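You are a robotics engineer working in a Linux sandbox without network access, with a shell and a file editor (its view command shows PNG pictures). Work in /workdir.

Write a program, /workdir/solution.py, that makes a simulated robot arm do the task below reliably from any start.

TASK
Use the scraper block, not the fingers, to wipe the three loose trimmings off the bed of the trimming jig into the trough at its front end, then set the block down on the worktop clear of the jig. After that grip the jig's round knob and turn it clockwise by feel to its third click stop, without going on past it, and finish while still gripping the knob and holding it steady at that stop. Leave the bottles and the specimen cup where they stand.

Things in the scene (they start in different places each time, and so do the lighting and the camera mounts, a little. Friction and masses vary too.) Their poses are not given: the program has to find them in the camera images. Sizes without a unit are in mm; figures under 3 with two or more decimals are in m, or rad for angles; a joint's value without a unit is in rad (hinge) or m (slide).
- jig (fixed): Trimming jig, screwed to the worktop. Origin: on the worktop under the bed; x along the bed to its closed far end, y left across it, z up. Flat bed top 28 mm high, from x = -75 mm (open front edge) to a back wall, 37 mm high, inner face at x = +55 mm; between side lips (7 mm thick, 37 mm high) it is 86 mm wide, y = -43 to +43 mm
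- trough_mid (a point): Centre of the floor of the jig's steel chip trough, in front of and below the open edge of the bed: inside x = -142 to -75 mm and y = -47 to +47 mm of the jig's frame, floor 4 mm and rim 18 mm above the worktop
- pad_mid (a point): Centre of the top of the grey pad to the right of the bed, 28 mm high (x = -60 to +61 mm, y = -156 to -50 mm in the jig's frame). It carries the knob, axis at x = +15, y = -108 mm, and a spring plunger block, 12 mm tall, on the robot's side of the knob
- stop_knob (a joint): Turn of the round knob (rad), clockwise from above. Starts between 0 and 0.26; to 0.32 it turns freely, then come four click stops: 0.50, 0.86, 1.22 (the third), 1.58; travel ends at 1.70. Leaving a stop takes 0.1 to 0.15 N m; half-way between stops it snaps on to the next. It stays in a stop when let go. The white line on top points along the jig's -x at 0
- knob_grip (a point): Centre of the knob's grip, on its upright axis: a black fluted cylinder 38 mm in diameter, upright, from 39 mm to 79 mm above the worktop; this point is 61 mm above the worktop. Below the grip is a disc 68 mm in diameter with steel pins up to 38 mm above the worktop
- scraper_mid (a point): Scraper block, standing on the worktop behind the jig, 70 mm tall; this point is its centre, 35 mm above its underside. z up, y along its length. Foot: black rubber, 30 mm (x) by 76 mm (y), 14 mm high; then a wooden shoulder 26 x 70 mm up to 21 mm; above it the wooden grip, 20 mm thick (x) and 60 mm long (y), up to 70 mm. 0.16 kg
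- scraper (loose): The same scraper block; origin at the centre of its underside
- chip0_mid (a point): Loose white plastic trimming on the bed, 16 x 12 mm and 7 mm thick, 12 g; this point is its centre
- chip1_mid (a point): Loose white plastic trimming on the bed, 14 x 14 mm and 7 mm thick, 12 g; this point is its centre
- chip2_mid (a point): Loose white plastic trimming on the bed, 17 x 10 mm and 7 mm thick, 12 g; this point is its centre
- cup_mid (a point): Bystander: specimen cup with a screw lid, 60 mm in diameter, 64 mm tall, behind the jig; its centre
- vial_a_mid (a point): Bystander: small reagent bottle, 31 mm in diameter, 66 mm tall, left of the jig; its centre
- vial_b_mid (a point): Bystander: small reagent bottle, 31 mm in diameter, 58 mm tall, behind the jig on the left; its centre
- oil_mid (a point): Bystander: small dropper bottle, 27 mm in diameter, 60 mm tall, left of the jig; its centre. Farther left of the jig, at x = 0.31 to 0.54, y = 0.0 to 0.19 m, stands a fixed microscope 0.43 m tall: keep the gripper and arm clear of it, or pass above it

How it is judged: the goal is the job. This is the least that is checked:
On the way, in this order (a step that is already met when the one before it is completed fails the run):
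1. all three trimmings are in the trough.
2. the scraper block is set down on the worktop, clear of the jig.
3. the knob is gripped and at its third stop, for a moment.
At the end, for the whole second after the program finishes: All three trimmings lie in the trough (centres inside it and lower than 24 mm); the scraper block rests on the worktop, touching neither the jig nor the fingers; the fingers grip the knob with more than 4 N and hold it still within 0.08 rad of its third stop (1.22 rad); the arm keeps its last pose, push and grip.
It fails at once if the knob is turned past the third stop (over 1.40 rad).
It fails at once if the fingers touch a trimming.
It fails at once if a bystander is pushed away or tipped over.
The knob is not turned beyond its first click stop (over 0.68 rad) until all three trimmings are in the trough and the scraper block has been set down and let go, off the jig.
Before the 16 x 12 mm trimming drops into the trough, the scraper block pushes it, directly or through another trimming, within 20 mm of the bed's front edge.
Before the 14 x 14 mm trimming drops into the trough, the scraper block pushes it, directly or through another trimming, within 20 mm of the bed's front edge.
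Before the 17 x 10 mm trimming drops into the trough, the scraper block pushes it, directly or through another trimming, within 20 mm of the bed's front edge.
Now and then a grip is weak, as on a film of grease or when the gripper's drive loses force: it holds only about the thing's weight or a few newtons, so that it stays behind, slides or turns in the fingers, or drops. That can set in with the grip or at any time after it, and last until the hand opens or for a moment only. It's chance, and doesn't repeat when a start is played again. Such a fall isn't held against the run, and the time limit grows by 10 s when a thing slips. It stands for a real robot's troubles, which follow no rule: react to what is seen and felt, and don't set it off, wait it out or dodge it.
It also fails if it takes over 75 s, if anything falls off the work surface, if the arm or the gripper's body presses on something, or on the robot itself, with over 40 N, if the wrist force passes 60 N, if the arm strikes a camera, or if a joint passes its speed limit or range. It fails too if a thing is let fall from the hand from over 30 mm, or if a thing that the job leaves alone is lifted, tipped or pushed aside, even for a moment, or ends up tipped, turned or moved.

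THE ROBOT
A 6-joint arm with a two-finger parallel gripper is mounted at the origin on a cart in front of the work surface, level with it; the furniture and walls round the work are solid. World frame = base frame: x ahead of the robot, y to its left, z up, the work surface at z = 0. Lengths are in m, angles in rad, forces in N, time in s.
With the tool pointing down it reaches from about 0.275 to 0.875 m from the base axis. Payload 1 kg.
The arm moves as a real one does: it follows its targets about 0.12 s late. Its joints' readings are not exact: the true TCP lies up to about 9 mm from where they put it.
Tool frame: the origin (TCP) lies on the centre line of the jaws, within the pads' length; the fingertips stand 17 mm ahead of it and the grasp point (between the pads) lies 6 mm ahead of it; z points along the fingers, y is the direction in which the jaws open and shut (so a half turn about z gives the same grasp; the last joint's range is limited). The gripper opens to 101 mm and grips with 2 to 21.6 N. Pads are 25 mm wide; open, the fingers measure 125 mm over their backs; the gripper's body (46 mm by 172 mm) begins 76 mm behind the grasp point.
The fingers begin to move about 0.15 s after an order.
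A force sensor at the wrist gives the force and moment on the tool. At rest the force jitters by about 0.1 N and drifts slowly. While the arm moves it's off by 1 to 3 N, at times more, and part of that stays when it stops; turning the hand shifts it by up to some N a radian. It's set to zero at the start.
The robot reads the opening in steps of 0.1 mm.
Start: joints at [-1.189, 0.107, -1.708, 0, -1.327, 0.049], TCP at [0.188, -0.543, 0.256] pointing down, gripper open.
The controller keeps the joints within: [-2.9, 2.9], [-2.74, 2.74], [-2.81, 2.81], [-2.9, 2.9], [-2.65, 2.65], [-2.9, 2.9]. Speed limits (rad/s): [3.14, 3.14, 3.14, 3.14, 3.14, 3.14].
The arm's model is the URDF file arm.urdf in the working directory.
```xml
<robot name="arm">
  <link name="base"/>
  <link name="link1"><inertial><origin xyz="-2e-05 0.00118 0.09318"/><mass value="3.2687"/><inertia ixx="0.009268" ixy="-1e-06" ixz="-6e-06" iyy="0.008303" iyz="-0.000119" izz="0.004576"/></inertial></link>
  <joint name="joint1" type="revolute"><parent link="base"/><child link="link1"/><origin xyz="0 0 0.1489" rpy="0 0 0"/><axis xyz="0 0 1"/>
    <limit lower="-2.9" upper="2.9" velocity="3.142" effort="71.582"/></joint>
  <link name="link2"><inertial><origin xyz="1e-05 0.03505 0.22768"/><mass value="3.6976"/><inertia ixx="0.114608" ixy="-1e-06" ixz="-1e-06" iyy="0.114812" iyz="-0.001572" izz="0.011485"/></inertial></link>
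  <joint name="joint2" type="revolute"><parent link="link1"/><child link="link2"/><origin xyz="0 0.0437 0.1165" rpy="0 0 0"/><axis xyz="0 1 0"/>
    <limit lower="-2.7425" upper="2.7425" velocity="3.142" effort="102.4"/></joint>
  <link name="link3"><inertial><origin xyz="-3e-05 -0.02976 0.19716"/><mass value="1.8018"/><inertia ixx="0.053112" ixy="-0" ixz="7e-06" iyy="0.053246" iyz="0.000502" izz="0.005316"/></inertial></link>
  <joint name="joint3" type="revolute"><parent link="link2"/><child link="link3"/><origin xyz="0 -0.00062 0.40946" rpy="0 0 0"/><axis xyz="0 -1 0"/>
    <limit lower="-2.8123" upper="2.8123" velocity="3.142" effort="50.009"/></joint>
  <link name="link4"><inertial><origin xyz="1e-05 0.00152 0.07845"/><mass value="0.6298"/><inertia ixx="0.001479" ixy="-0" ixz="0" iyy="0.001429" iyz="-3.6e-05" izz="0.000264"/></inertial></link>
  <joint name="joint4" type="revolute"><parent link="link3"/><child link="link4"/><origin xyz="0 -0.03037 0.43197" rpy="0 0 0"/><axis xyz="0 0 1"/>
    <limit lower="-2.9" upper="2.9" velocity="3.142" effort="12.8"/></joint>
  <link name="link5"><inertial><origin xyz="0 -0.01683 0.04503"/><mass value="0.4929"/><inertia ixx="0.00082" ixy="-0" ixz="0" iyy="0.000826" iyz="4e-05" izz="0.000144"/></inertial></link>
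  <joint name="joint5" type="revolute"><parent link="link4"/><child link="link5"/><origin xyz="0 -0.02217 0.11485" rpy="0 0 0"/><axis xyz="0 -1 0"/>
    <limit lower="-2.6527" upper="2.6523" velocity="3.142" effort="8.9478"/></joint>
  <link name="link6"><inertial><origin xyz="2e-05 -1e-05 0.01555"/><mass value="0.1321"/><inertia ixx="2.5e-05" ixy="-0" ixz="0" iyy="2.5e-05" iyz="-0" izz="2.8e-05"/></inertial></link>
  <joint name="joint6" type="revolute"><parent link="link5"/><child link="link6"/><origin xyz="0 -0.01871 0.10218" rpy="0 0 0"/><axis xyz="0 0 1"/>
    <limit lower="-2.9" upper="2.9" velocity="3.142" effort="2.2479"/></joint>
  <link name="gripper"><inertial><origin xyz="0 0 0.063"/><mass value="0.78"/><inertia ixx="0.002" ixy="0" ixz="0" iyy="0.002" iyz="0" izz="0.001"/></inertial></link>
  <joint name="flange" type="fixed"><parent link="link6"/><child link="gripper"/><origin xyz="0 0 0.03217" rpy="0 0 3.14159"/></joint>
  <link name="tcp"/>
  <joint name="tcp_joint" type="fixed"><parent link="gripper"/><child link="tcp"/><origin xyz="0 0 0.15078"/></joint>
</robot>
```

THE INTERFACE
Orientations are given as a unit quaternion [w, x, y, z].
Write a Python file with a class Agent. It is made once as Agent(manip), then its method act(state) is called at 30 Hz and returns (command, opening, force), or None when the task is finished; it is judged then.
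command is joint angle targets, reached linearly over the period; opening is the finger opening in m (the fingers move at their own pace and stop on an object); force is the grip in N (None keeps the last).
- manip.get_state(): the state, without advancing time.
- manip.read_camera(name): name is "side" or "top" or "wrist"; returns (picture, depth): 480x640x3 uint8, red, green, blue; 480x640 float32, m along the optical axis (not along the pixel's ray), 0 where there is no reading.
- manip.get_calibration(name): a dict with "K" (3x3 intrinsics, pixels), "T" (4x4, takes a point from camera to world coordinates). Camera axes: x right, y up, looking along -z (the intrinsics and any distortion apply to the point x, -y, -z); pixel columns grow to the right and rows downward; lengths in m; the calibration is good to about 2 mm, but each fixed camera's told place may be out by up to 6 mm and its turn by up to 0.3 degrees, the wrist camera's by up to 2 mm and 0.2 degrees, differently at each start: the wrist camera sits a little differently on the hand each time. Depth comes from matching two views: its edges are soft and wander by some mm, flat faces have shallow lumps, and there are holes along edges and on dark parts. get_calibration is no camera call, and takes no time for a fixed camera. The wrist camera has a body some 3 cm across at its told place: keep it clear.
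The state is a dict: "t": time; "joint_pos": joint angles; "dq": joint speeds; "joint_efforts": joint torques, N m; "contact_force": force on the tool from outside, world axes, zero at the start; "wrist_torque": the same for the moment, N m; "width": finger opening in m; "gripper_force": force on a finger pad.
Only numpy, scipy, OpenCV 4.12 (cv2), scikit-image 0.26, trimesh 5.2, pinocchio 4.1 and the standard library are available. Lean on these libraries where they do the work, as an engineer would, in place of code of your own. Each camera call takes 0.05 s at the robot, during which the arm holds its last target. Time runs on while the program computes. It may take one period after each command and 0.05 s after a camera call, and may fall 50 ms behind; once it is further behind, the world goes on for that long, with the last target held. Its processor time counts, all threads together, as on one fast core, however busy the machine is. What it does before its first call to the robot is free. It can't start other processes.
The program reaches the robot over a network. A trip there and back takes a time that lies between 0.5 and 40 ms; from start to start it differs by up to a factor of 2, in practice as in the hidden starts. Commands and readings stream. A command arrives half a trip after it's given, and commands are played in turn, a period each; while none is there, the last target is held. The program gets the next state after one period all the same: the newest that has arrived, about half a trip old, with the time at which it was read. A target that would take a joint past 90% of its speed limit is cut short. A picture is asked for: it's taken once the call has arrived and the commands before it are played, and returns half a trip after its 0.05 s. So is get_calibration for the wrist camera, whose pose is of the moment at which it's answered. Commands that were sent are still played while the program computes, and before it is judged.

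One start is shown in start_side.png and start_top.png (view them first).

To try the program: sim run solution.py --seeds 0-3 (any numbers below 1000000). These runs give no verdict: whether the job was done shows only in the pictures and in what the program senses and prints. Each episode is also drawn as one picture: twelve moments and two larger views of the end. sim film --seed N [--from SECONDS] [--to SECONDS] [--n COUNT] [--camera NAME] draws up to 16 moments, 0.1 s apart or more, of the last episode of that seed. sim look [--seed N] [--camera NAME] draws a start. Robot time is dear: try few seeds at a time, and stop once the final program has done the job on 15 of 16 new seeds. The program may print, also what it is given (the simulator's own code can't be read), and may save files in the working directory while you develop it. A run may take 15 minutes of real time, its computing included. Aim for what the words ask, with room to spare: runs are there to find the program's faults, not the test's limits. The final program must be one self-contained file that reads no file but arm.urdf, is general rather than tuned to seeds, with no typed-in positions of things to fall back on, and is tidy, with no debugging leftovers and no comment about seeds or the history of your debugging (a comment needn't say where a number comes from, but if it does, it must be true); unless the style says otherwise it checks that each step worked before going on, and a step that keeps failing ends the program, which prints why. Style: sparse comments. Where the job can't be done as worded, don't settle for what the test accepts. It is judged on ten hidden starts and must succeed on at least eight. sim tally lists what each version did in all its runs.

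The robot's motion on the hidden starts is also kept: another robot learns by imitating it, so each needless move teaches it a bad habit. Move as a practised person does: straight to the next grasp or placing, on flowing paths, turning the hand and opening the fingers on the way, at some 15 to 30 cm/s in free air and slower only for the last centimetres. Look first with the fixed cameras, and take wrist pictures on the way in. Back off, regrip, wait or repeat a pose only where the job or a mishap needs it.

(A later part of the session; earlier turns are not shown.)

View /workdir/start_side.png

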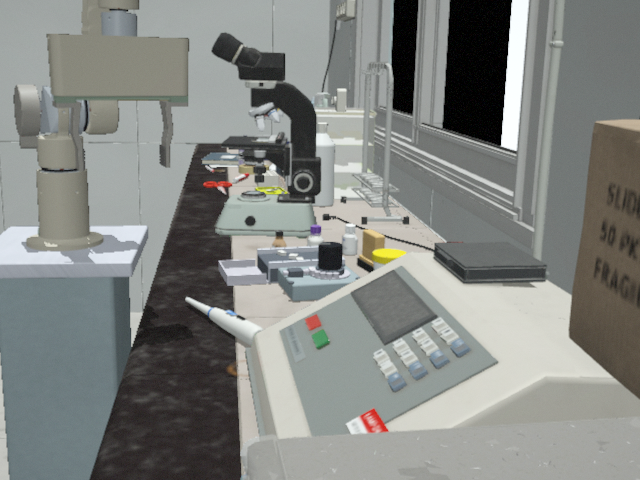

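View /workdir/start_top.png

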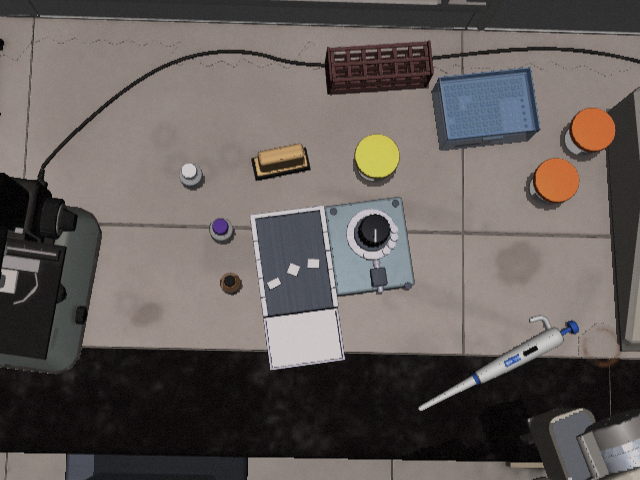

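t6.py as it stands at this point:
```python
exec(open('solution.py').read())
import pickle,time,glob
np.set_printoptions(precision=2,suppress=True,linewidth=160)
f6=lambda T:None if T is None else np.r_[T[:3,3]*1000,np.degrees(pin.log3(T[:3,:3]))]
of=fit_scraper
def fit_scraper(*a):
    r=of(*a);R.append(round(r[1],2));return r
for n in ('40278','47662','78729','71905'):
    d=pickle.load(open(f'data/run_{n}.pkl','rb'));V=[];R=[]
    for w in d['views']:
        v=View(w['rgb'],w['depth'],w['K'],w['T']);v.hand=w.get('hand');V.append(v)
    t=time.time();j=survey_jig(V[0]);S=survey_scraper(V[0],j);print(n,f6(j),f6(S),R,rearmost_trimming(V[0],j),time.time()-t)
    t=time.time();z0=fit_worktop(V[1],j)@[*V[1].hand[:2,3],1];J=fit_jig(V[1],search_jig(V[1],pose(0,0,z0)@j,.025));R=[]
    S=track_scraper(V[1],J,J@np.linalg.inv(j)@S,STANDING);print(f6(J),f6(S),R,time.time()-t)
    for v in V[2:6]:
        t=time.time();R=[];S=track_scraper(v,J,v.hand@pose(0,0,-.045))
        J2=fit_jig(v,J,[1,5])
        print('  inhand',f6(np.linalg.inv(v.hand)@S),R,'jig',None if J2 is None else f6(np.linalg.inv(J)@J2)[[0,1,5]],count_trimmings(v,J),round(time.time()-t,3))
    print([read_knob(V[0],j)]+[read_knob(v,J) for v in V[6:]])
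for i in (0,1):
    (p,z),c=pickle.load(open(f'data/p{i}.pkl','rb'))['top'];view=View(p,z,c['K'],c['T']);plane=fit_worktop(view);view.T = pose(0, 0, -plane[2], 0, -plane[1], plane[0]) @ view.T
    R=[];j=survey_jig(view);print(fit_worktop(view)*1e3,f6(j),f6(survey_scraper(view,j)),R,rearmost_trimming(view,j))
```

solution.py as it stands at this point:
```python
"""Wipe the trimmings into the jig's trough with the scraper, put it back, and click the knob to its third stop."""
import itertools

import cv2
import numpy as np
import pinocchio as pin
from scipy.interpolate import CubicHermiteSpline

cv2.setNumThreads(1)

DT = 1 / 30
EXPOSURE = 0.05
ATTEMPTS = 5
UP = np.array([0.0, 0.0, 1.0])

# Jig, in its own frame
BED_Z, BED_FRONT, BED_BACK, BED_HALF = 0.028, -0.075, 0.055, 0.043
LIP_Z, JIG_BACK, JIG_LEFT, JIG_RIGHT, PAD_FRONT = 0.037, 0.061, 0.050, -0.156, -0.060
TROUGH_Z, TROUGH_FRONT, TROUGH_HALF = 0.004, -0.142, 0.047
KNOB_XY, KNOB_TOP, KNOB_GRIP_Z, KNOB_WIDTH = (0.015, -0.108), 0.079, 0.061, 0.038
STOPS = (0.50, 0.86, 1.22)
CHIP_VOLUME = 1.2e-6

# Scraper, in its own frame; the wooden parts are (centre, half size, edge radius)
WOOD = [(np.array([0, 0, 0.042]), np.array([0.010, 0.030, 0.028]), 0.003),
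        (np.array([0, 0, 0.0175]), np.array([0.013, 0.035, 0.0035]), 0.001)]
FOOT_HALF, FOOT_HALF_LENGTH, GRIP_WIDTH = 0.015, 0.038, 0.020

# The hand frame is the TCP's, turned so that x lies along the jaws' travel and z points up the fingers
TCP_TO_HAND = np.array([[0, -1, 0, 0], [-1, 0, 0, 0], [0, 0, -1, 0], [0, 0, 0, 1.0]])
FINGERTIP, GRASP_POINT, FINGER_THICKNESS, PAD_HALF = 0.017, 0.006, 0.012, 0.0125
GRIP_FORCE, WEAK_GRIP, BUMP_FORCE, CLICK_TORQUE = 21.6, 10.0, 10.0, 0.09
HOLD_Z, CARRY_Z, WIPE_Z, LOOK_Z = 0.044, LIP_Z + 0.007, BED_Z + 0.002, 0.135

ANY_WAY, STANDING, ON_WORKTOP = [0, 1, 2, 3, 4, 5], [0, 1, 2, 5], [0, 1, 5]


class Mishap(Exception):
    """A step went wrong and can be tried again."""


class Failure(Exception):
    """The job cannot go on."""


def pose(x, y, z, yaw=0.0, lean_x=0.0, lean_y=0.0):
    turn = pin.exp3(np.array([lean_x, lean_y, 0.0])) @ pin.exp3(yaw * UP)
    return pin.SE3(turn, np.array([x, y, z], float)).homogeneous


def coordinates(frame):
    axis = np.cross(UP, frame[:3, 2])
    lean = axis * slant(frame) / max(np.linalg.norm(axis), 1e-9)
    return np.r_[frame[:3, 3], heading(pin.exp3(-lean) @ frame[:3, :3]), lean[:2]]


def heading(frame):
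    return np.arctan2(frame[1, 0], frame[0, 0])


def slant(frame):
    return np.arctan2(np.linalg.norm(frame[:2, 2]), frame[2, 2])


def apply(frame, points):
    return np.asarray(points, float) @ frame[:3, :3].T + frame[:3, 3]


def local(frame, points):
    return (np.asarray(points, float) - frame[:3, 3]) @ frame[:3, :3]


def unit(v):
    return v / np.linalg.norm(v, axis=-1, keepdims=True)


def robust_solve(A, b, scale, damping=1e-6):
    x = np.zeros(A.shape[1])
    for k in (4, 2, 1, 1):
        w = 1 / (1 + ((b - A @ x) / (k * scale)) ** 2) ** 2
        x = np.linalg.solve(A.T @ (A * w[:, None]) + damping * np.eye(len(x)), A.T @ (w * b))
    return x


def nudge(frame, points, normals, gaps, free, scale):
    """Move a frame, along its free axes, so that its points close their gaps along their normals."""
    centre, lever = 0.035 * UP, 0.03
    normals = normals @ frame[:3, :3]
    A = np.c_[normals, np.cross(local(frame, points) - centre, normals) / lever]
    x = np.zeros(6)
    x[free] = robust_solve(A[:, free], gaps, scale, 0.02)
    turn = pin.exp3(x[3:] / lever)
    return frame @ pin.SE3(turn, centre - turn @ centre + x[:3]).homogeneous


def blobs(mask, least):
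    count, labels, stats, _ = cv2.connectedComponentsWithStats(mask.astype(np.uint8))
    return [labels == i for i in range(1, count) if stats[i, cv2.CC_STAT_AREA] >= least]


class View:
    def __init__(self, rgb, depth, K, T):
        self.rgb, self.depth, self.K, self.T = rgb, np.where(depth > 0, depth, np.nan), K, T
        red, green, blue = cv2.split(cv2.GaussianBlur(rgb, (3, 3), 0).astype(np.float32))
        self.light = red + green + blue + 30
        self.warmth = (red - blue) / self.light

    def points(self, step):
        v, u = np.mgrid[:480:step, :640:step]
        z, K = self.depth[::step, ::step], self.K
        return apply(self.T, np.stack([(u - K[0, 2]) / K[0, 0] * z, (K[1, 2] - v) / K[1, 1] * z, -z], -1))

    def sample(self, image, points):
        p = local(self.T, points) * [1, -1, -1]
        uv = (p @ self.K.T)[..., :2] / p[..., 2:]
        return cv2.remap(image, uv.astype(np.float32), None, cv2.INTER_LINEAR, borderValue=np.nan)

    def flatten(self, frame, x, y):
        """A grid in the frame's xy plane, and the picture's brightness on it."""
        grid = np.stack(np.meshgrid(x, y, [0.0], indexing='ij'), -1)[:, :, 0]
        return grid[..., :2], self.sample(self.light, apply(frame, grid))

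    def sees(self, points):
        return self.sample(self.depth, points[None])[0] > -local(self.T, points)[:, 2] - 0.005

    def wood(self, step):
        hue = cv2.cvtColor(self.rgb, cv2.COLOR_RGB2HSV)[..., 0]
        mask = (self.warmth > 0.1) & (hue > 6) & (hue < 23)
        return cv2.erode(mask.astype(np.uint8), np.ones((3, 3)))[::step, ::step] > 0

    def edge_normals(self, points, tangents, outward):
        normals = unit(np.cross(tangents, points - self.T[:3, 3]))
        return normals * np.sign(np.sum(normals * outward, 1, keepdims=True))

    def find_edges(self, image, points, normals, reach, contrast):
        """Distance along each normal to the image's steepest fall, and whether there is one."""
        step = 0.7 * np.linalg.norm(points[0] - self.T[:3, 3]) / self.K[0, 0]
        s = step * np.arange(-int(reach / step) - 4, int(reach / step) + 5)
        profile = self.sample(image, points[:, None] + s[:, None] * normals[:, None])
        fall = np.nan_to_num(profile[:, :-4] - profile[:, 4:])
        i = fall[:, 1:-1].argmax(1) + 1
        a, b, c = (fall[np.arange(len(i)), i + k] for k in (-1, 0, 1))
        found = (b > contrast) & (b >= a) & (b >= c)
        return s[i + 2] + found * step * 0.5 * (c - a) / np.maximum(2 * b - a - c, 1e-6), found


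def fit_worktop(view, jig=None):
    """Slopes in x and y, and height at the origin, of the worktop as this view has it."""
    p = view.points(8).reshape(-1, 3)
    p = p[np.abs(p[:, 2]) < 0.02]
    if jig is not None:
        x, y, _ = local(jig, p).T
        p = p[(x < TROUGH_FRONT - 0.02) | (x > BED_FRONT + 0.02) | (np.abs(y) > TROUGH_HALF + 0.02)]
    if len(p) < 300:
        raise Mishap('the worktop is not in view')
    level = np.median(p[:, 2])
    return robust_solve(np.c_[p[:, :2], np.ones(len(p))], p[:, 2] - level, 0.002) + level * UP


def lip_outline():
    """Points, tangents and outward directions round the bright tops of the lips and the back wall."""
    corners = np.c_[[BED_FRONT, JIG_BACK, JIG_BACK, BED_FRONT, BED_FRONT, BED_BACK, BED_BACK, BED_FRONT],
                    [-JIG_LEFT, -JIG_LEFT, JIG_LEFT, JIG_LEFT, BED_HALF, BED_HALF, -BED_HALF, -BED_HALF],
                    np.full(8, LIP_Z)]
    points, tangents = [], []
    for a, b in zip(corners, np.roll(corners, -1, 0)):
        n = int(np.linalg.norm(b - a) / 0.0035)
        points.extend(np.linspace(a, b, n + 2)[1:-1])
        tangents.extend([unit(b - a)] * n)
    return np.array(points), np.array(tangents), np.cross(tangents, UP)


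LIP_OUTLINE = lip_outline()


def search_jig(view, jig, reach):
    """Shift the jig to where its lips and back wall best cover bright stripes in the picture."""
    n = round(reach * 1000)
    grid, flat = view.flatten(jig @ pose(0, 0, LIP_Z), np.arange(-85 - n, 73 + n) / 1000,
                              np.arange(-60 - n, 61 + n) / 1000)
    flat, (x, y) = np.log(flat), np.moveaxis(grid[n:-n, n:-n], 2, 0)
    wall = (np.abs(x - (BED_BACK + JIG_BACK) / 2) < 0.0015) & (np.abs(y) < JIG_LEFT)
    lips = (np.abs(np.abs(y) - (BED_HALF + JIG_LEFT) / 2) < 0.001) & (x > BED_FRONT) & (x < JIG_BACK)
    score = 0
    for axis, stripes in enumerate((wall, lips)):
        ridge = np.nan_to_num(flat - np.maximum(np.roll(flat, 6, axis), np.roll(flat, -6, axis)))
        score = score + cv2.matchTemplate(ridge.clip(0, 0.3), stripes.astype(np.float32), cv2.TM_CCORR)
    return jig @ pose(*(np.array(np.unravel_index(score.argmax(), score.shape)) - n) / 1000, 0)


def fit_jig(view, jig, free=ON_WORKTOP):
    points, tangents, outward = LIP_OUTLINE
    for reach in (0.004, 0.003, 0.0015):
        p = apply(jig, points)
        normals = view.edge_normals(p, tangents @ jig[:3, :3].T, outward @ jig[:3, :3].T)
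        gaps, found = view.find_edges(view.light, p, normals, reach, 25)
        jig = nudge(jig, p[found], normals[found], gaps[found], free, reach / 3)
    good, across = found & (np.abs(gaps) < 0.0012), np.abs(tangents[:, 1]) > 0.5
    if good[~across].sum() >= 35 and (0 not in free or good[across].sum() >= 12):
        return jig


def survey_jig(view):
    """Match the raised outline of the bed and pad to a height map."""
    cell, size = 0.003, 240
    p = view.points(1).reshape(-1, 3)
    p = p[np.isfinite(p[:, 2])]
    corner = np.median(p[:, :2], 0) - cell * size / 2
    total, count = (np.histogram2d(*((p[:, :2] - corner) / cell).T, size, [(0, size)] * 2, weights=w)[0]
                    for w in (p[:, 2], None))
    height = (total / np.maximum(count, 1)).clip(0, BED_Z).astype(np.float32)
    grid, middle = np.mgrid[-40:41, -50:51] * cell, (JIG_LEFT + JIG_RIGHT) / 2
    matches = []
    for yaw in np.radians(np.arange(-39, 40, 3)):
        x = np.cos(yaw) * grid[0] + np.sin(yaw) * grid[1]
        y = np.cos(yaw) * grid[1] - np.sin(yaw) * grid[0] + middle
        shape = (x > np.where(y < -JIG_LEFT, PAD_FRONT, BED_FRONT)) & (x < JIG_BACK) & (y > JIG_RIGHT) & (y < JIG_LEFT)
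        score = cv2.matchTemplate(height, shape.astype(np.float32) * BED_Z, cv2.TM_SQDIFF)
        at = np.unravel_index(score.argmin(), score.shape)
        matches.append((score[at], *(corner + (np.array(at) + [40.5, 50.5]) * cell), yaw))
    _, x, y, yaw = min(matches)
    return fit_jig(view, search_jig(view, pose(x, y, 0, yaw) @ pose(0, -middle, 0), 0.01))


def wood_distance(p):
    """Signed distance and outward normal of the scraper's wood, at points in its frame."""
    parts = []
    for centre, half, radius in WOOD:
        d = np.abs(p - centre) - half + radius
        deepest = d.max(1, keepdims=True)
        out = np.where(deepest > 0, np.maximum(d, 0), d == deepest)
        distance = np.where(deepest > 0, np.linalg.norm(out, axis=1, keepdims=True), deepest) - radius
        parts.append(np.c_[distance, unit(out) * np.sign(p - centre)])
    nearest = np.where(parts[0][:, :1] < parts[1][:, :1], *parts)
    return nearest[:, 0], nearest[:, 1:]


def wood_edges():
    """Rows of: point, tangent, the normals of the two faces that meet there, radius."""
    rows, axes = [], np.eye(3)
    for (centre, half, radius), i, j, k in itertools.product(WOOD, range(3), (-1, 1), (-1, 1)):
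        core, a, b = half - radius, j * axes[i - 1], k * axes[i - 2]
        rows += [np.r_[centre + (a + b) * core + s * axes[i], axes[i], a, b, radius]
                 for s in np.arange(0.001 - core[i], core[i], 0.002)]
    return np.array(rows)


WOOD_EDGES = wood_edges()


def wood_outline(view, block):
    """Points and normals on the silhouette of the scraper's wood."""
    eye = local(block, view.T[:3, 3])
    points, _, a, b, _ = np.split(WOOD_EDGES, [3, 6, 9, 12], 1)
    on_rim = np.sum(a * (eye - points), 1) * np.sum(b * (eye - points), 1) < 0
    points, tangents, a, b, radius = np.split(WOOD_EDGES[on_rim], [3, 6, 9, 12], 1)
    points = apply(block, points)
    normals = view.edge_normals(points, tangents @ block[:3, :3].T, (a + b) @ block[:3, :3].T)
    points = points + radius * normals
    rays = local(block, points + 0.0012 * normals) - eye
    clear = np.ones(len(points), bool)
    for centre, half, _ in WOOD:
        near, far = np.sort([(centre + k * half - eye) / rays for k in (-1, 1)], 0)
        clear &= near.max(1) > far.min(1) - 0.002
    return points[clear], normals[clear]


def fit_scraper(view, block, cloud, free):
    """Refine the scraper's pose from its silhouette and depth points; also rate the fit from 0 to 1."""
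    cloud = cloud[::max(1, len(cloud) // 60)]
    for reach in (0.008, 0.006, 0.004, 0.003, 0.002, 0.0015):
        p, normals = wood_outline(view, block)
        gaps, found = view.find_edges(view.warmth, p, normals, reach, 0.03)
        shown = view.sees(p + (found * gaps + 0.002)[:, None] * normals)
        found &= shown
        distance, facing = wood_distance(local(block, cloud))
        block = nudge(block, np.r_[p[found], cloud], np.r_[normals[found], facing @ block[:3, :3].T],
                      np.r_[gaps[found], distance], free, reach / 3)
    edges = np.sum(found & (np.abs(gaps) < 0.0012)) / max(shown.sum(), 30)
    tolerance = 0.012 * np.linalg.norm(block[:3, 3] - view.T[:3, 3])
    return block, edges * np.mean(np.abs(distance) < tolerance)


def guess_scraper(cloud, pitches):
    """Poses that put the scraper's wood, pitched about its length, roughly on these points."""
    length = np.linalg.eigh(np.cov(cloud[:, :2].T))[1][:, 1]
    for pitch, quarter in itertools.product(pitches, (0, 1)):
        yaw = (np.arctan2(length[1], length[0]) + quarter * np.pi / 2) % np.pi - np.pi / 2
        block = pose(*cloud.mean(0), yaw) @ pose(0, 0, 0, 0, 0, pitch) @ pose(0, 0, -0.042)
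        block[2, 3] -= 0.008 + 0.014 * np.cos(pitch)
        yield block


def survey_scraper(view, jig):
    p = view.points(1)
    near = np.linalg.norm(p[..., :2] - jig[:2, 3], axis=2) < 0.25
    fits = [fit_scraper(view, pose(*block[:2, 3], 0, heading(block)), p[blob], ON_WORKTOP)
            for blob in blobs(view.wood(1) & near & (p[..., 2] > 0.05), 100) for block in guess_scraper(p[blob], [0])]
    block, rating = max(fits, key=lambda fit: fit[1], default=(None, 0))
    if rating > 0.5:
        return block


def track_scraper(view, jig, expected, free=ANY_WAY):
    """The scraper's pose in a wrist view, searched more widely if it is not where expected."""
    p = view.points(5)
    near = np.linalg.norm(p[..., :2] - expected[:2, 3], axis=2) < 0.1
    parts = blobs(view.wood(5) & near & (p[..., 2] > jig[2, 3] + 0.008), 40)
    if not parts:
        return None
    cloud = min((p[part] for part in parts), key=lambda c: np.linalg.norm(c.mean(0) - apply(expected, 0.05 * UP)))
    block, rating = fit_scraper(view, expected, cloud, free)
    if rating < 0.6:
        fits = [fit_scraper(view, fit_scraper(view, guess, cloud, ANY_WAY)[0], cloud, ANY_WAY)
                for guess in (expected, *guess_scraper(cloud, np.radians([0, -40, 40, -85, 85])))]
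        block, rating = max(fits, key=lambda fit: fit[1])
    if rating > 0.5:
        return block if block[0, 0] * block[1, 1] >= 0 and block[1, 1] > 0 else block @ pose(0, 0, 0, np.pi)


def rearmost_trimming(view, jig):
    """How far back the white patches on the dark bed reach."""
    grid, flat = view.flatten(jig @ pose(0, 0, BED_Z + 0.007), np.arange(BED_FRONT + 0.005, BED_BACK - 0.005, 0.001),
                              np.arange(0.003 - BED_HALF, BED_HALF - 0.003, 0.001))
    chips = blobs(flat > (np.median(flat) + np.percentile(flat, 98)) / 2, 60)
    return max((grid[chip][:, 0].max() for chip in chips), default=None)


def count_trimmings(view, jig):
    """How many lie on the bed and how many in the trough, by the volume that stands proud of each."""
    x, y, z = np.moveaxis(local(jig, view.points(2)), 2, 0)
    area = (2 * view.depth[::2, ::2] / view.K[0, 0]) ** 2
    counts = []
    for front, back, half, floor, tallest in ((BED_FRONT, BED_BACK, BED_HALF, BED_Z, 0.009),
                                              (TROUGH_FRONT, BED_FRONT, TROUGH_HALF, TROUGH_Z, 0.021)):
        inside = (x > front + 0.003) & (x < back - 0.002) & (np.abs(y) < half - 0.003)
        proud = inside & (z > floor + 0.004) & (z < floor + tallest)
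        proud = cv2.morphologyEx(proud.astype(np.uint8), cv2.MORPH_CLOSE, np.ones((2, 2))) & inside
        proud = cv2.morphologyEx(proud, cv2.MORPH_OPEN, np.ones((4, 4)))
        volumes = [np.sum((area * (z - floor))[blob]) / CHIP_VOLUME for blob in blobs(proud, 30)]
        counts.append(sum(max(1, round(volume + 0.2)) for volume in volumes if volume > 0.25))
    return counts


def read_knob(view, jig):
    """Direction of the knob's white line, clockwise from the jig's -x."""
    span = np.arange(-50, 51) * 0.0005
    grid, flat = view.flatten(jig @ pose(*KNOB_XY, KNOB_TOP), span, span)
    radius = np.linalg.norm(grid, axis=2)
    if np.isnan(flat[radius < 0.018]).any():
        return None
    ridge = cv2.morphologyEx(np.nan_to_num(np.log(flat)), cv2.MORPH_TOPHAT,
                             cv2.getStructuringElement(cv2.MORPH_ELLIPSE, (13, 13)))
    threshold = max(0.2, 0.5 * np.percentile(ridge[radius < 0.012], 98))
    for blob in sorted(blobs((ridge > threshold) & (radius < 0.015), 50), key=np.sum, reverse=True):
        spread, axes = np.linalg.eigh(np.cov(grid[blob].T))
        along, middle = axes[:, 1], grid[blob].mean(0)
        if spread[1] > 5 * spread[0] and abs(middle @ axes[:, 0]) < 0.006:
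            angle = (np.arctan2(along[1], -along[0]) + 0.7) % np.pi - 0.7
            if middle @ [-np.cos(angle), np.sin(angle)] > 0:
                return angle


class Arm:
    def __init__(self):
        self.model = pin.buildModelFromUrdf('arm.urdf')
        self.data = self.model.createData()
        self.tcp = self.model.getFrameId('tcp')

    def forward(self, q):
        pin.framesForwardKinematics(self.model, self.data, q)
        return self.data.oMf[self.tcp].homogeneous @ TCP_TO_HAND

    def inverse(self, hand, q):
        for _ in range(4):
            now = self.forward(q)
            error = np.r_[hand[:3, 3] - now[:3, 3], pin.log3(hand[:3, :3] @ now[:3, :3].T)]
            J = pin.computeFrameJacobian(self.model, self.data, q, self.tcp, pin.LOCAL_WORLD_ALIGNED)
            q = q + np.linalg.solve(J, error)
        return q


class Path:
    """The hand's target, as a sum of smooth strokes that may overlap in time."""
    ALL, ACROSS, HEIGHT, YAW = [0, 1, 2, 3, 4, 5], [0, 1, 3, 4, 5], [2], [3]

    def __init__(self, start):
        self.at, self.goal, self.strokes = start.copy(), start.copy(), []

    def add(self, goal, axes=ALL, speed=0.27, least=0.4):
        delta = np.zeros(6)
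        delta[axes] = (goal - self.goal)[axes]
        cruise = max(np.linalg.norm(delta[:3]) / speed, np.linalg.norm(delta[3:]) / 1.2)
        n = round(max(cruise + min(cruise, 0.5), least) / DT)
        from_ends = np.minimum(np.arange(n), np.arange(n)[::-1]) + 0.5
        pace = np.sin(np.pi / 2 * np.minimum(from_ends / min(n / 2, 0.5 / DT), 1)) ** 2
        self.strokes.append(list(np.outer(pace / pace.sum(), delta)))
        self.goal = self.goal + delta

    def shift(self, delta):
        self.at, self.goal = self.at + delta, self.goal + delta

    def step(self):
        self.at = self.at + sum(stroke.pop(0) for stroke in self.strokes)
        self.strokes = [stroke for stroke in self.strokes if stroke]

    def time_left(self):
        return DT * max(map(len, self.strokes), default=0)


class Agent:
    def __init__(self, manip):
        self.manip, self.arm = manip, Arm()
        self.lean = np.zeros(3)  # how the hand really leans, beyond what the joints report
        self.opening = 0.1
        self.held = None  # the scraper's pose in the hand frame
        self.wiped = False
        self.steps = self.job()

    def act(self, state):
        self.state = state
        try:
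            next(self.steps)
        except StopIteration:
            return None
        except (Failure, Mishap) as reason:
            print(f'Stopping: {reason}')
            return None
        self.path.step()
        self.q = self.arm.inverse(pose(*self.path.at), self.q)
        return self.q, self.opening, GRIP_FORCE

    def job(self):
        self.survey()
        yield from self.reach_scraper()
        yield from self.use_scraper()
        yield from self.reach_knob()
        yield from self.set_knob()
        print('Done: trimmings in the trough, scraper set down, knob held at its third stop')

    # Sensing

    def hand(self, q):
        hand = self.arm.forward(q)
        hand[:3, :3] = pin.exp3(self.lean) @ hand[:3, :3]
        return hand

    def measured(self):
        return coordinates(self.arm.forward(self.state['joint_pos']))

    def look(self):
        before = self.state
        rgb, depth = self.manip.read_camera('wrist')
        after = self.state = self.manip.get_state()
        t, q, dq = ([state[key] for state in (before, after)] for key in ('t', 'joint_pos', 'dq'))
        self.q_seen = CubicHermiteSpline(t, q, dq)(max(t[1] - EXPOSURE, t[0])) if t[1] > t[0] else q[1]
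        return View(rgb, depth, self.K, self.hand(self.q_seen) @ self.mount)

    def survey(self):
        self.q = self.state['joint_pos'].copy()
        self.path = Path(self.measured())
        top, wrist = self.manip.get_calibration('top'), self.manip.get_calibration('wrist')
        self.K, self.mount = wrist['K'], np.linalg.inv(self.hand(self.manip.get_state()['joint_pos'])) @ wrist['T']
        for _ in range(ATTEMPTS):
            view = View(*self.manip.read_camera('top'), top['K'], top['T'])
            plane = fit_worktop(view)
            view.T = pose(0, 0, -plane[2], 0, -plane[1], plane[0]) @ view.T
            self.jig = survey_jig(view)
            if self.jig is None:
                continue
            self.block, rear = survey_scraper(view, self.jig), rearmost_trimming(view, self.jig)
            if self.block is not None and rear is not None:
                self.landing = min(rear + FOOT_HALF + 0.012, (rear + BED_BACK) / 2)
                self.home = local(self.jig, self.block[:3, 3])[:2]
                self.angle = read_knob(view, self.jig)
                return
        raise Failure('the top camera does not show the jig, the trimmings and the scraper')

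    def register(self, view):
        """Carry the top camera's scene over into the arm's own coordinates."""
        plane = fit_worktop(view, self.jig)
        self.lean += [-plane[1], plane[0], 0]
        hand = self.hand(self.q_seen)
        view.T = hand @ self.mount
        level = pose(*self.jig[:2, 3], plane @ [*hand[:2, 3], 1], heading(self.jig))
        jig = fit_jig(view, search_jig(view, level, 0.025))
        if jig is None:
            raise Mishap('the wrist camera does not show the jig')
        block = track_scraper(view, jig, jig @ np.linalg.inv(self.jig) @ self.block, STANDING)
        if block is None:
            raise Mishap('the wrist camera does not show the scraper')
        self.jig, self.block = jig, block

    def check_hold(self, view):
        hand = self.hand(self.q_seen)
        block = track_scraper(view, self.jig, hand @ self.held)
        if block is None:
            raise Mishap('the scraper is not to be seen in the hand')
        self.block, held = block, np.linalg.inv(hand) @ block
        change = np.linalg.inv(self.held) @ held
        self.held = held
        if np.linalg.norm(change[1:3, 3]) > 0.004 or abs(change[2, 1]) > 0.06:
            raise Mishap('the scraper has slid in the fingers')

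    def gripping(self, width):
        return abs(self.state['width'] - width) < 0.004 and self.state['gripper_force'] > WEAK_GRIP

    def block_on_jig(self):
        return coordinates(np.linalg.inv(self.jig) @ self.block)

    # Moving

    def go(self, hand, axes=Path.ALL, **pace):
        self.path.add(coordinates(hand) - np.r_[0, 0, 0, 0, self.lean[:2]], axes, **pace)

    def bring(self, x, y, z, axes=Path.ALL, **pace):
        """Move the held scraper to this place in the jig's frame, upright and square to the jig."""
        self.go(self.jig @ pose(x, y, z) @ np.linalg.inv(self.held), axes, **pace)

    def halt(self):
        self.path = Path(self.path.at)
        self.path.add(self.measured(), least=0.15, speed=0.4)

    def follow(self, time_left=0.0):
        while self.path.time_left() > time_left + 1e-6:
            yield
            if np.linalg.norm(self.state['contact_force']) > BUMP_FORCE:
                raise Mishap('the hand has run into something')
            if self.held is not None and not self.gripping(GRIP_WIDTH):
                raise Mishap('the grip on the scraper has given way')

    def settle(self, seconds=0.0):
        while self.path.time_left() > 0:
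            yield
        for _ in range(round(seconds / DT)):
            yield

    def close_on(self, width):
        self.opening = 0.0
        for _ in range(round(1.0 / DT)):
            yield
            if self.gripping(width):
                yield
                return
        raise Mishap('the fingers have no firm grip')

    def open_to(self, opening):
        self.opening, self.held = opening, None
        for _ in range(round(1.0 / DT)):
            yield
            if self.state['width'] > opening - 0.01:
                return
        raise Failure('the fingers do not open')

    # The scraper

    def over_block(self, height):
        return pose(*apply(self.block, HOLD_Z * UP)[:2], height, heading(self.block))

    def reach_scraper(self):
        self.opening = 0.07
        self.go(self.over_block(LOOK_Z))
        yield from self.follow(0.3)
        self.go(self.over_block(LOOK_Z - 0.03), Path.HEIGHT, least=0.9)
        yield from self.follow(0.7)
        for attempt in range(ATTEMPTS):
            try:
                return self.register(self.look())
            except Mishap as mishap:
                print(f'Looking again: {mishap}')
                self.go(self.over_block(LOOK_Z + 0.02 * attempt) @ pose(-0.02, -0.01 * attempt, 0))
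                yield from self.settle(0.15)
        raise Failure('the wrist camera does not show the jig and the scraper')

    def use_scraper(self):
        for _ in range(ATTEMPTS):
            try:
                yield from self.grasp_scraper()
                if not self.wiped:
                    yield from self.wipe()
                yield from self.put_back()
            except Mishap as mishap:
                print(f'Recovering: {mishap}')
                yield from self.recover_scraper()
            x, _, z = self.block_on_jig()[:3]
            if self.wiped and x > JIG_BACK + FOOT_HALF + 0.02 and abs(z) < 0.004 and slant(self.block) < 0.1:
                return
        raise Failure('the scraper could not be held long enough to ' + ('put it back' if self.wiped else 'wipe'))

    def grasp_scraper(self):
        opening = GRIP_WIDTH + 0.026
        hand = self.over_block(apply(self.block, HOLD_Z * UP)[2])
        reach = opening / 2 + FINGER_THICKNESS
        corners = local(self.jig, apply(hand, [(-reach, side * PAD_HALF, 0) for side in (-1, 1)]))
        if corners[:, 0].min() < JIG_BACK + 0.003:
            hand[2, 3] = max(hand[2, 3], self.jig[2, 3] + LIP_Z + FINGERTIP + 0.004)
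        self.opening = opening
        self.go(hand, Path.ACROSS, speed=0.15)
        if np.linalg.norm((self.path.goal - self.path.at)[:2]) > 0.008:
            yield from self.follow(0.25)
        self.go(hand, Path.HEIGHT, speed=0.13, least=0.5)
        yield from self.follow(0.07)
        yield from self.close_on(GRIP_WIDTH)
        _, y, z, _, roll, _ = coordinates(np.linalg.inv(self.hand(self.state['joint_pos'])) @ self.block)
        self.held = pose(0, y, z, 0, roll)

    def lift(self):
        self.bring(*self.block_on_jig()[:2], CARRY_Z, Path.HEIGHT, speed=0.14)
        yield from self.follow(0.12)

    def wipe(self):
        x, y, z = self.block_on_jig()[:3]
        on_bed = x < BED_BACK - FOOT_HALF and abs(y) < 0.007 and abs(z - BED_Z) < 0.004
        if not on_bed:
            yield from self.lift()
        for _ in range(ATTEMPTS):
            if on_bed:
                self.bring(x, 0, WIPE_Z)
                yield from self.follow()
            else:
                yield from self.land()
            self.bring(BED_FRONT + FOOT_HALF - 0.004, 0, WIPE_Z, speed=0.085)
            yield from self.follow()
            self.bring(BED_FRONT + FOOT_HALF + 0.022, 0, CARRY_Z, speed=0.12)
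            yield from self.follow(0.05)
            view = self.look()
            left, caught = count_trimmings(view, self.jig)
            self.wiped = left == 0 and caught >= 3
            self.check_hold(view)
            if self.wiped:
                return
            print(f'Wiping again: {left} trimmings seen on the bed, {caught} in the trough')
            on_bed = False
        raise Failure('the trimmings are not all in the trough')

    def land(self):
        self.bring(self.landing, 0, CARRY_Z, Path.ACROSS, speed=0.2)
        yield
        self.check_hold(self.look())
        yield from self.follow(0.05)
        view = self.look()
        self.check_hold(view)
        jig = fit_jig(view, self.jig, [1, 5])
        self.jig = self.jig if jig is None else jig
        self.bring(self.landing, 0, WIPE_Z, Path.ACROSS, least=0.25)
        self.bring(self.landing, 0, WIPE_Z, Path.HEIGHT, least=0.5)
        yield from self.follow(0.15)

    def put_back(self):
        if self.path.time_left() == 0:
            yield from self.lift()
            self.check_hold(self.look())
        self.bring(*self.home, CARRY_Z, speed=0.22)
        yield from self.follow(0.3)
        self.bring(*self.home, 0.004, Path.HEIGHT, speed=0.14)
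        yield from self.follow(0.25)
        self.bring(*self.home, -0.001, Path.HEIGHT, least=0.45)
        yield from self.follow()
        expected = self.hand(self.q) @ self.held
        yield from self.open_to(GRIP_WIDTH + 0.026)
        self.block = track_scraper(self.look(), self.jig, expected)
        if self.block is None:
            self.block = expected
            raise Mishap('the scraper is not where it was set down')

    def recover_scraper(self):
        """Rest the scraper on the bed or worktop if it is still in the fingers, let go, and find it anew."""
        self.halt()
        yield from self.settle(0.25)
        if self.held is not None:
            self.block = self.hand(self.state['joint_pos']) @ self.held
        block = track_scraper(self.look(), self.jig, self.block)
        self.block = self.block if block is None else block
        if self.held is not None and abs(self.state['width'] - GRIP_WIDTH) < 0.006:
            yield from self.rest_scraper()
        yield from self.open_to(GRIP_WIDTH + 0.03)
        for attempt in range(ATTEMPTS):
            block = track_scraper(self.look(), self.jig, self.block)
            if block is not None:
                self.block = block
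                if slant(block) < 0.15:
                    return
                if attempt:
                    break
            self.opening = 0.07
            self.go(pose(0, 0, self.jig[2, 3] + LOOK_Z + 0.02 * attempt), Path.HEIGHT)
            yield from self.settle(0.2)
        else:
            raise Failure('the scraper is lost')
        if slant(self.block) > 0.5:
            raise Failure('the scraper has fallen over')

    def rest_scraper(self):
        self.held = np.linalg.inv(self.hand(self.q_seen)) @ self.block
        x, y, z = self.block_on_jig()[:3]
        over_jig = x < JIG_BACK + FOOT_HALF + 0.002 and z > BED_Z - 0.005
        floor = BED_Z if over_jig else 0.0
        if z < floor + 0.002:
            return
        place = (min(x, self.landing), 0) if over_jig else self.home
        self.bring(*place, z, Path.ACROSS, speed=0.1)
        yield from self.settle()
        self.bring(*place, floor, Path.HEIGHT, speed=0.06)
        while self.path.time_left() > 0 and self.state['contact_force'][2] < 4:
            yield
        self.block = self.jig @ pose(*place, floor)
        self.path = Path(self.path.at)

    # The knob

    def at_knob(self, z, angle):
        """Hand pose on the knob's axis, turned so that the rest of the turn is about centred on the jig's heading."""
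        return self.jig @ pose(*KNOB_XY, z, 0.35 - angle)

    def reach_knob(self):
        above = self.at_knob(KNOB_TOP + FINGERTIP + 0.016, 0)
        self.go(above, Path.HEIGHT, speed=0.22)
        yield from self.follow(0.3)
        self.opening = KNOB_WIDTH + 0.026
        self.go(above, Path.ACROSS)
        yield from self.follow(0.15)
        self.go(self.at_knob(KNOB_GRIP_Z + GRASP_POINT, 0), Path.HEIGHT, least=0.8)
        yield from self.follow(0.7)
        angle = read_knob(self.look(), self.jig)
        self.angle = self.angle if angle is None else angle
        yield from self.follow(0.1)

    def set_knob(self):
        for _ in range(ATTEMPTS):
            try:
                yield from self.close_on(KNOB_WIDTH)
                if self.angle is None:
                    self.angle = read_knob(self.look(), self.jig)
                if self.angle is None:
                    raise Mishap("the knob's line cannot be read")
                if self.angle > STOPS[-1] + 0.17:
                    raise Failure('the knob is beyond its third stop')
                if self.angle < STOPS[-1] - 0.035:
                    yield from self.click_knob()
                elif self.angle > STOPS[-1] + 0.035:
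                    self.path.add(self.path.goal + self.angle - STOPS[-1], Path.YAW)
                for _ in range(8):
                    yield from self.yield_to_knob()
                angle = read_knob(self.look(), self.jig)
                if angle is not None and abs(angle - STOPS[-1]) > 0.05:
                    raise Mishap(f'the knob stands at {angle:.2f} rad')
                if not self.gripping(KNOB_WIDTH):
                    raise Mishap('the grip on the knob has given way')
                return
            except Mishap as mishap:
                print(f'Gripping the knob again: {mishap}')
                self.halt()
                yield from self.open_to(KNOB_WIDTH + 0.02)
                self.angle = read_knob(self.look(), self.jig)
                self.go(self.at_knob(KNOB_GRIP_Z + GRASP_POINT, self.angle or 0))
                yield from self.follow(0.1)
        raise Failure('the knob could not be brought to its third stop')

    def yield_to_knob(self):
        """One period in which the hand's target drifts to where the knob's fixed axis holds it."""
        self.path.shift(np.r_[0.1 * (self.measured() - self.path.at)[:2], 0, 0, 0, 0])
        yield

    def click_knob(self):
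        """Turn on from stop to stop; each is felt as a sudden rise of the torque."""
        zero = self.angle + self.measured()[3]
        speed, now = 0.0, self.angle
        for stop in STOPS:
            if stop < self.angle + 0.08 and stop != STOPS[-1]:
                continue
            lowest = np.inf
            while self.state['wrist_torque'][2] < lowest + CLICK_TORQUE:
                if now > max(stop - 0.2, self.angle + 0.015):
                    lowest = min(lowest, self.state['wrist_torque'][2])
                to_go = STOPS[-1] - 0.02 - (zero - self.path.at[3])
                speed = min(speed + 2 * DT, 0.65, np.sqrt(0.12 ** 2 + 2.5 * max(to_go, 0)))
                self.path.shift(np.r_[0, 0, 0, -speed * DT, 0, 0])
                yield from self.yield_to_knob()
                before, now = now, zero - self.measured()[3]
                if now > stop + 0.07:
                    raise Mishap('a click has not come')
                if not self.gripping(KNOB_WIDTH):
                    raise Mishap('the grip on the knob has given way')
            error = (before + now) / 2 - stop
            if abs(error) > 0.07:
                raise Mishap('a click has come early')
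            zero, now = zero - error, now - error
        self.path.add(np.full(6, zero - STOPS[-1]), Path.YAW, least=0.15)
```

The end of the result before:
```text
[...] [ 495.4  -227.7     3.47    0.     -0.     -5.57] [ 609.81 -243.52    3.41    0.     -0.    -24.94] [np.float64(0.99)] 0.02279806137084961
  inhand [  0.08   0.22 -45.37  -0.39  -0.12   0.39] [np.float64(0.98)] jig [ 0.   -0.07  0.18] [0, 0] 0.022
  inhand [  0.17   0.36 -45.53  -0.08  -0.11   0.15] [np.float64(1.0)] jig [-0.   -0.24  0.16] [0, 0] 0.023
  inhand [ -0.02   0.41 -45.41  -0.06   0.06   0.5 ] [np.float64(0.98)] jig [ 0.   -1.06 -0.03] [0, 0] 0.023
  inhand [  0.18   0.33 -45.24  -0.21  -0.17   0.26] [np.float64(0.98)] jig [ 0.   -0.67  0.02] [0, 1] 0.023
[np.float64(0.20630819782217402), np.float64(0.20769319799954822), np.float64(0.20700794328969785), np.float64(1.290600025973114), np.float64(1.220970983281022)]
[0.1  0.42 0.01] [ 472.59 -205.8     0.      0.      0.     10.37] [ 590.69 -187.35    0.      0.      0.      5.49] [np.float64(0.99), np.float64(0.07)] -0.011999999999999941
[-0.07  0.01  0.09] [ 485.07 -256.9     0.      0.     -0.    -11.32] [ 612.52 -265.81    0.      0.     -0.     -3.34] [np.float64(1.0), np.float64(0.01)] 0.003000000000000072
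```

```bash
cd /workdir; sed -i 's/volumes = \[np.sum((area/volumes = [np.nansum((area/' solution.py
sed "s/^        counts.append/        print('      ',np.round(volumes,2))\n        counts.append/" solution.py > /tmp/s.py; sed "s#solution.py#/tmp/s.py#" t6.py > /tmp/t6.py; python /tmp/t6.py | grep -v '^\[' | sed 's/.*jig.*\] \[/      -> [/' | paste -s -d' ' | sed 's/  */ /g; s/\(0\.0[0-9]*\) \[/\1\n[/g'
```

```text
40278 [ 464.9 -253.78 0. 0. -0. -9.44] [ 588.67 -264.79 0. 0. -0. -28.24] [np.float64(0.97), np.float64(0.02)] 0.005000000000000074 0.14029955863952637 [0.84] [] -> [1, 0] 0.017
[0.9 0.89 0.74] [] -> [3, 0] 0.016
[] [0.83 0.75 0.62] -> [0, 3] 0.017
[] [0.88 0.82 0.72] -> [0, 3] 0.016 47662 [ 450.06 -264.37 0. 0. 0. 1.78] [ 566.68 -263.1 0. 0. -0. -12.8 ] [np.float64(1.0), np.float64(0.01)] -0.003999999999999934 0.12374615669250488 [0.87] [] -> [1, 0] 0.022
[0.84 0.88 0.61] [] -> [3, 0] 0.019
[] [0.76 0.71 0.55] -> [0, 3] 0.016
[] [0.99 0.69 0.66] -> [0, 3] 0.016 78729 [ 496.12 -240.43 0. 0. -0. -9.95] [ 617.29 -266.73 0. 0. -0. -24.21] [np.float64(1.0), np.float64(0.01)] 0.007000000000000076 0.11452102661132812 [0.82 0.67] [] -> [2, 0] 0.016
[0.96 0.86 0.74] [] -> [3, 0] 0.016
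[] [0.72 0.86 0.87] -> [0, 3] 0.017
[] [0.9 0.89 0.91] -> [0, 3] 0.018 71905 [ 491.44 -223.01 0. 0. -0. -5.11] [ 606.04 -237.61 0. 0. -0. -24.5 ] [np.float64(0.97), np.float64(0.02)] -0.016999999999999946 0.10803389549255371 [] [] -> [0, 0] 0.016
[0.9 0.88 0.74] [] -> [3, 0] 0.016
[] [0.8 0.83] -> [0, 2] 0.016
[] [0.79 0.88 1.06] -> [0, 3] 0.017
```

```bash
cd /workdir; sed -i 's/^CHIP_VOLUME = 1.2e-6/CHIP_VOLUME = 1.05e-6  # as the depth camera shows one, with its soft edges/' solution.py
cat > hook.py <<'E'

def _tap(name, fmt):
    f = globals()[name]
    def g(*a, **k):
        r = f(*a, **k); print('   ', name, fmt(r, *a)); return r
    globals()[name] = g
_tap('read_knob', lambda r, *a: r if r is None else round(r, 3))
_tap('count_trimmings', lambda r, *a: r)
_tap('track_scraper', lambda r, v, j, *a: r if r is None else np.round(coordinates(np.linalg.inv(j) @ r) * [1e3, 1e3, 1e3, 57.3, 57.3, 57.3], 1))
E
cat solution.py wrap.py hook.py > dev.py; sim run dev.py --seeds 10-17
```

```text
seed 10: ran (16.4 s, 0.09 s of it while the program computed)
  peaks (forces smoothed over 0.04 s; joint_speed as a share of its limit): {'wrist_N': 3.64, 'joint_speed': 0.32}
  printed:
    [0.00]     read_knob 0.021
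    [2.48]     track_scraper [122.3 -14.7  -0.5  12.2   0.    0. ]
    [4.34]     track_scraper [126.5 -15.   40.5  12.3  -0.3  -0.6]
    [5.38]     track_scraper [20.7 -0.2 46.1  0.5 -0.3 -0.2]
    [7.72]     count_trimmings [0, 3]
    [7.72]     track_scraper [-40.5  -0.6  42.4   0.2   0.1  -0.2]
    [9.85]     track_scraper [123.4 -15.3  -0.6  -0.3  -0.4   0.1]
    [11.25]     read_knob 0.057
    [15.03]     read_knob 1.221
    [15.03] Done: trimmings in the trough, scraper set down, knob held at its third stop
    [15.03] saved data/run_42158.pkl
seed 11: ran (16.58 s, 0.12 s of it while the program computed)
  peaks (forces smoothed over 0.04 s; joint_speed as a share of its limit): {'wrist_N': 2.9, 'joint_speed': 0.32}
  printed:
    [0.00]     read_knob 0.186
    [2.40]     track_scraper [116.6  16.7   0.4 -16.    0.    0. ]
    [4.77]     track_scraper [118.3  16.2  39.5 -15.8   0.1  -0.3]
    [5.63]     track_scraper [33.9  0.3 45.4 -0.7 -0.6 -0.1]
    [8.13]     count_trimmings [0, 3]
    [8.13]     track_scraper [-40.6  -0.5  42.5   0.    0.4  -0. ]
    [10.23]     track_scraper [117.7  17.    0.   -0.2  -0.5   0.3]
    [11.71]     read_knob 0.181
    [15.21]     read_knob 1.226
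    [15.21] Done: trimmings in the trough, scraper set down, knob held at its third stop
    [15.21] saved data/run_91589.pkl
seed 12: ran (17.1 s, 0.09 s of it while the program computed)
  peaks (forces smoothed over 0.04 s; joint_speed as a share of its limit): {'wrist_N': 3.36, 'joint_speed': 0.33}
  printed:
    [0.00]     read_knob 0.004
    [2.45]     track_scraper [119.9 -10.8  -0.3 -16.8   0.    0. ]
    [4.83]     track_scraper [122.4 -11.9  40.2 -16.5  -0.4  -0.2]
    [5.74]     track_scraper [33.1 -0.3 45.8 -0.1  0.   0.1]
    [8.25]     count_trimmings [0, 3]
    [8.25]     track_scraper [-40.1  -0.7  42.7  -0.1  -0.   -0.5]
    [10.39]     track_scraper [120.9 -11.1  -0.1  -0.5  -0.6  -0.1]
    [11.80]     read_knob 0.0
    [15.71]     read_knob 1.22
    [15.71] Done: trimmings in the trough, scraper set down, knob held at its third stop
    [15.71] saved data/run_96504.pkl
seed 13: ran (16.45 s, 0.11 s of it while the program computed)
  peaks (forces smoothed over 0.04 s; joint_speed as a share of its limit): {'wrist_N': 2.82, 'joint_speed': 0.32}
  printed:
    [0.00]     read_knob 0.181
    [2.63]     track_scraper [115.7  17.5  -0.3 -21.3   0.    0. ]
    [4.51]     track_scraper [117.4  17.7  39.5 -20.8  -0.1  -0.5]
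    [5.38]     track_scraper [32.1  0.9 45.4 -0.8 -0.3 -0.4]
    [7.90]     count_trimmings [0, 3]
    [7.90]     track_scraper [-40.1  -0.6  42.9   0.2   0.4  -0. ]
    [10.02]     track_scraper [116.6  17.9  -1.   -0.4  -0.4  -0.1]
    [11.49]     read_knob 0.203
    [15.07]     read_knob 1.24
    [15.07] Done: trimmings in the trough, scraper set down, knob held at its third stop
    [15.07] saved data/run_44837.pkl
seed 14: ran (16.97 s, 0.12 s of it while the program computed)
  peaks (forces smoothed over 0.04 s; joint_speed as a share of its limit): {'wrist_N': 2.72, 'joint_speed': 0.32}
  printed:
    [0.00]     read_knob 0.185
    [2.62]     track_scraper [124.6   1.6  -0.1   7.1   0.    0. ]
    [5.01]     track_scraper [126.9   0.4  41.1   7.4  -0.5  -0.5]
    [6.06]     track_scraper [20.8 -0.6 45.5  0.5 -0.2 -0.1]
    [8.43]     count_trimmings [0, 3]
    [8.43]     track_scraper [-40.   -1.1  42.8  -0.   -0.4  -0.4]
    [10.58]     track_scraper [125.7   1.6  -0.2  -0.3  -0.4  -0. ]
    [12.03]     read_knob 0.199
    [15.58]     read_knob 1.225
    [15.58] Done: trimmings in the trough, scraper set down, knob held at its third stop
    [15.58] saved data/run_10414.pkl
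seed 15: ran (16.94 s, 0.12 s of it while the program computed)
  peaks (forces smoothed over 0.04 s; joint_speed as a share of its limit): {'wrist_N': 5.99, 'joint_speed': 0.32}
  printed:
    [0.00]     read_knob 0.055
    [2.54]     track_scraper [123.  -14.5  -0.2  -7.4   0.    0. ]
    [4.88]     track_scraper [127.6 -15.4  40.3  -6.9  -0.1  -0.3]
    [5.92]     track_scraper [20.6 -0.2 45.7  0.2  0.  -0.2]
    [8.27]     count_trimmings [0, 3]
    [8.27]     track_scraper [-40.3  -0.7  43.1   0.1   0.1  -0.5]
    [10.41]     track_scraper [124.8 -14.   -0.1  -0.5   0.6  -0.2]
    [11.82]     read_knob 0.047
    [15.56]     read_knob 1.23
    [15.56] Done: trimmings in the trough, scraper set down, knob held at its third stop
    [15.56] saved data/run_89090.pkl
seed 16: ran (16.14 s, 0.09 s of it while the program computed)
  peaks (forces smoothed over 0.04 s; joint_speed as a share of its limit): {'wrist_N': 3.44, 'joint_speed': 0.33}
  printed:
    [0.00]     read_knob 0.228
    [2.44]     track_scraper [124.4 -19.1   0.   13.    0.    0. ]
    [4.31]     track_scraper [127.5 -19.2  41.1  13.5   0.1  -0.2]
    [5.35]     track_scraper [21.8 -0.3 46.   0.8 -0.4  0. ]
    [7.72]     count_trimmings [0, 3]
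    [7.72]     track_scraper [-39.8  -0.5  42.9   0.3   0.6  -0.3]
    [9.86]     track_scraper [125.3 -19.4   0.   -0.6   0.   -0.2]
    [11.26]     read_knob 0.227
    [14.77]     read_knob 1.225
    [14.77] Done: trimmings in the trough, scraper set down, knob held at its third stop
    [14.77] saved data/run_95470.pkl
seed 17: ran (16.83 s, 0.12 s of it while the program computed)
  peaks (forces smoothed over 0.04 s; joint_speed as a share of its limit): {'wrist_N': 2.74, 'joint_speed': 0.33}
  printed:
    [0.00]     read_knob 0.127
    [2.51]     track_scraper [117.9  -4.8   0.    3.5   0.    0. ]
    [4.89]     track_scraper [120.8  -5.7  41.5   3.6  -0.1  -0.2]
    [5.84]     track_scraper [27.4 -0.6 46.   0.3 -0.3  0.2]
    [8.29]     count_trimmings [0, 3]
    [8.29]     track_scraper [-40.4  -0.6  42.7   0.3   0.5  -0.4]
    [10.40]     track_scraper [118.9  -5.3   0.2  -0.6   0.2   0.1]
    [11.81]     read_knob 0.137
    [15.45]     read_knob 1.23
    [15.45] Done: trimmings in the trough, scraper set down, knob held at its third stop
    [15.45] saved data/run_89213.pkl
seed 10 drawn, picture: /workdir/pics/film_16_10.png
seed 11 drawn, picture: /workdir/pics/film_16_11.png
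seed 12 drawn, picture: /workdir/pics/film_16_12.png
seed 13 drawn, picture: /workdir/pics/film_16_13.png
seed 14 drawn, picture: /workdir/pics/film_16_14.png
seed 15 drawn, picture: /workdir/pics/film_16_15.png
seed 16 drawn, picture: /workdir/pics/film_16_16.png
seed 17 drawn, picture: /workdir/pics/film_16_17.png
8 run
```

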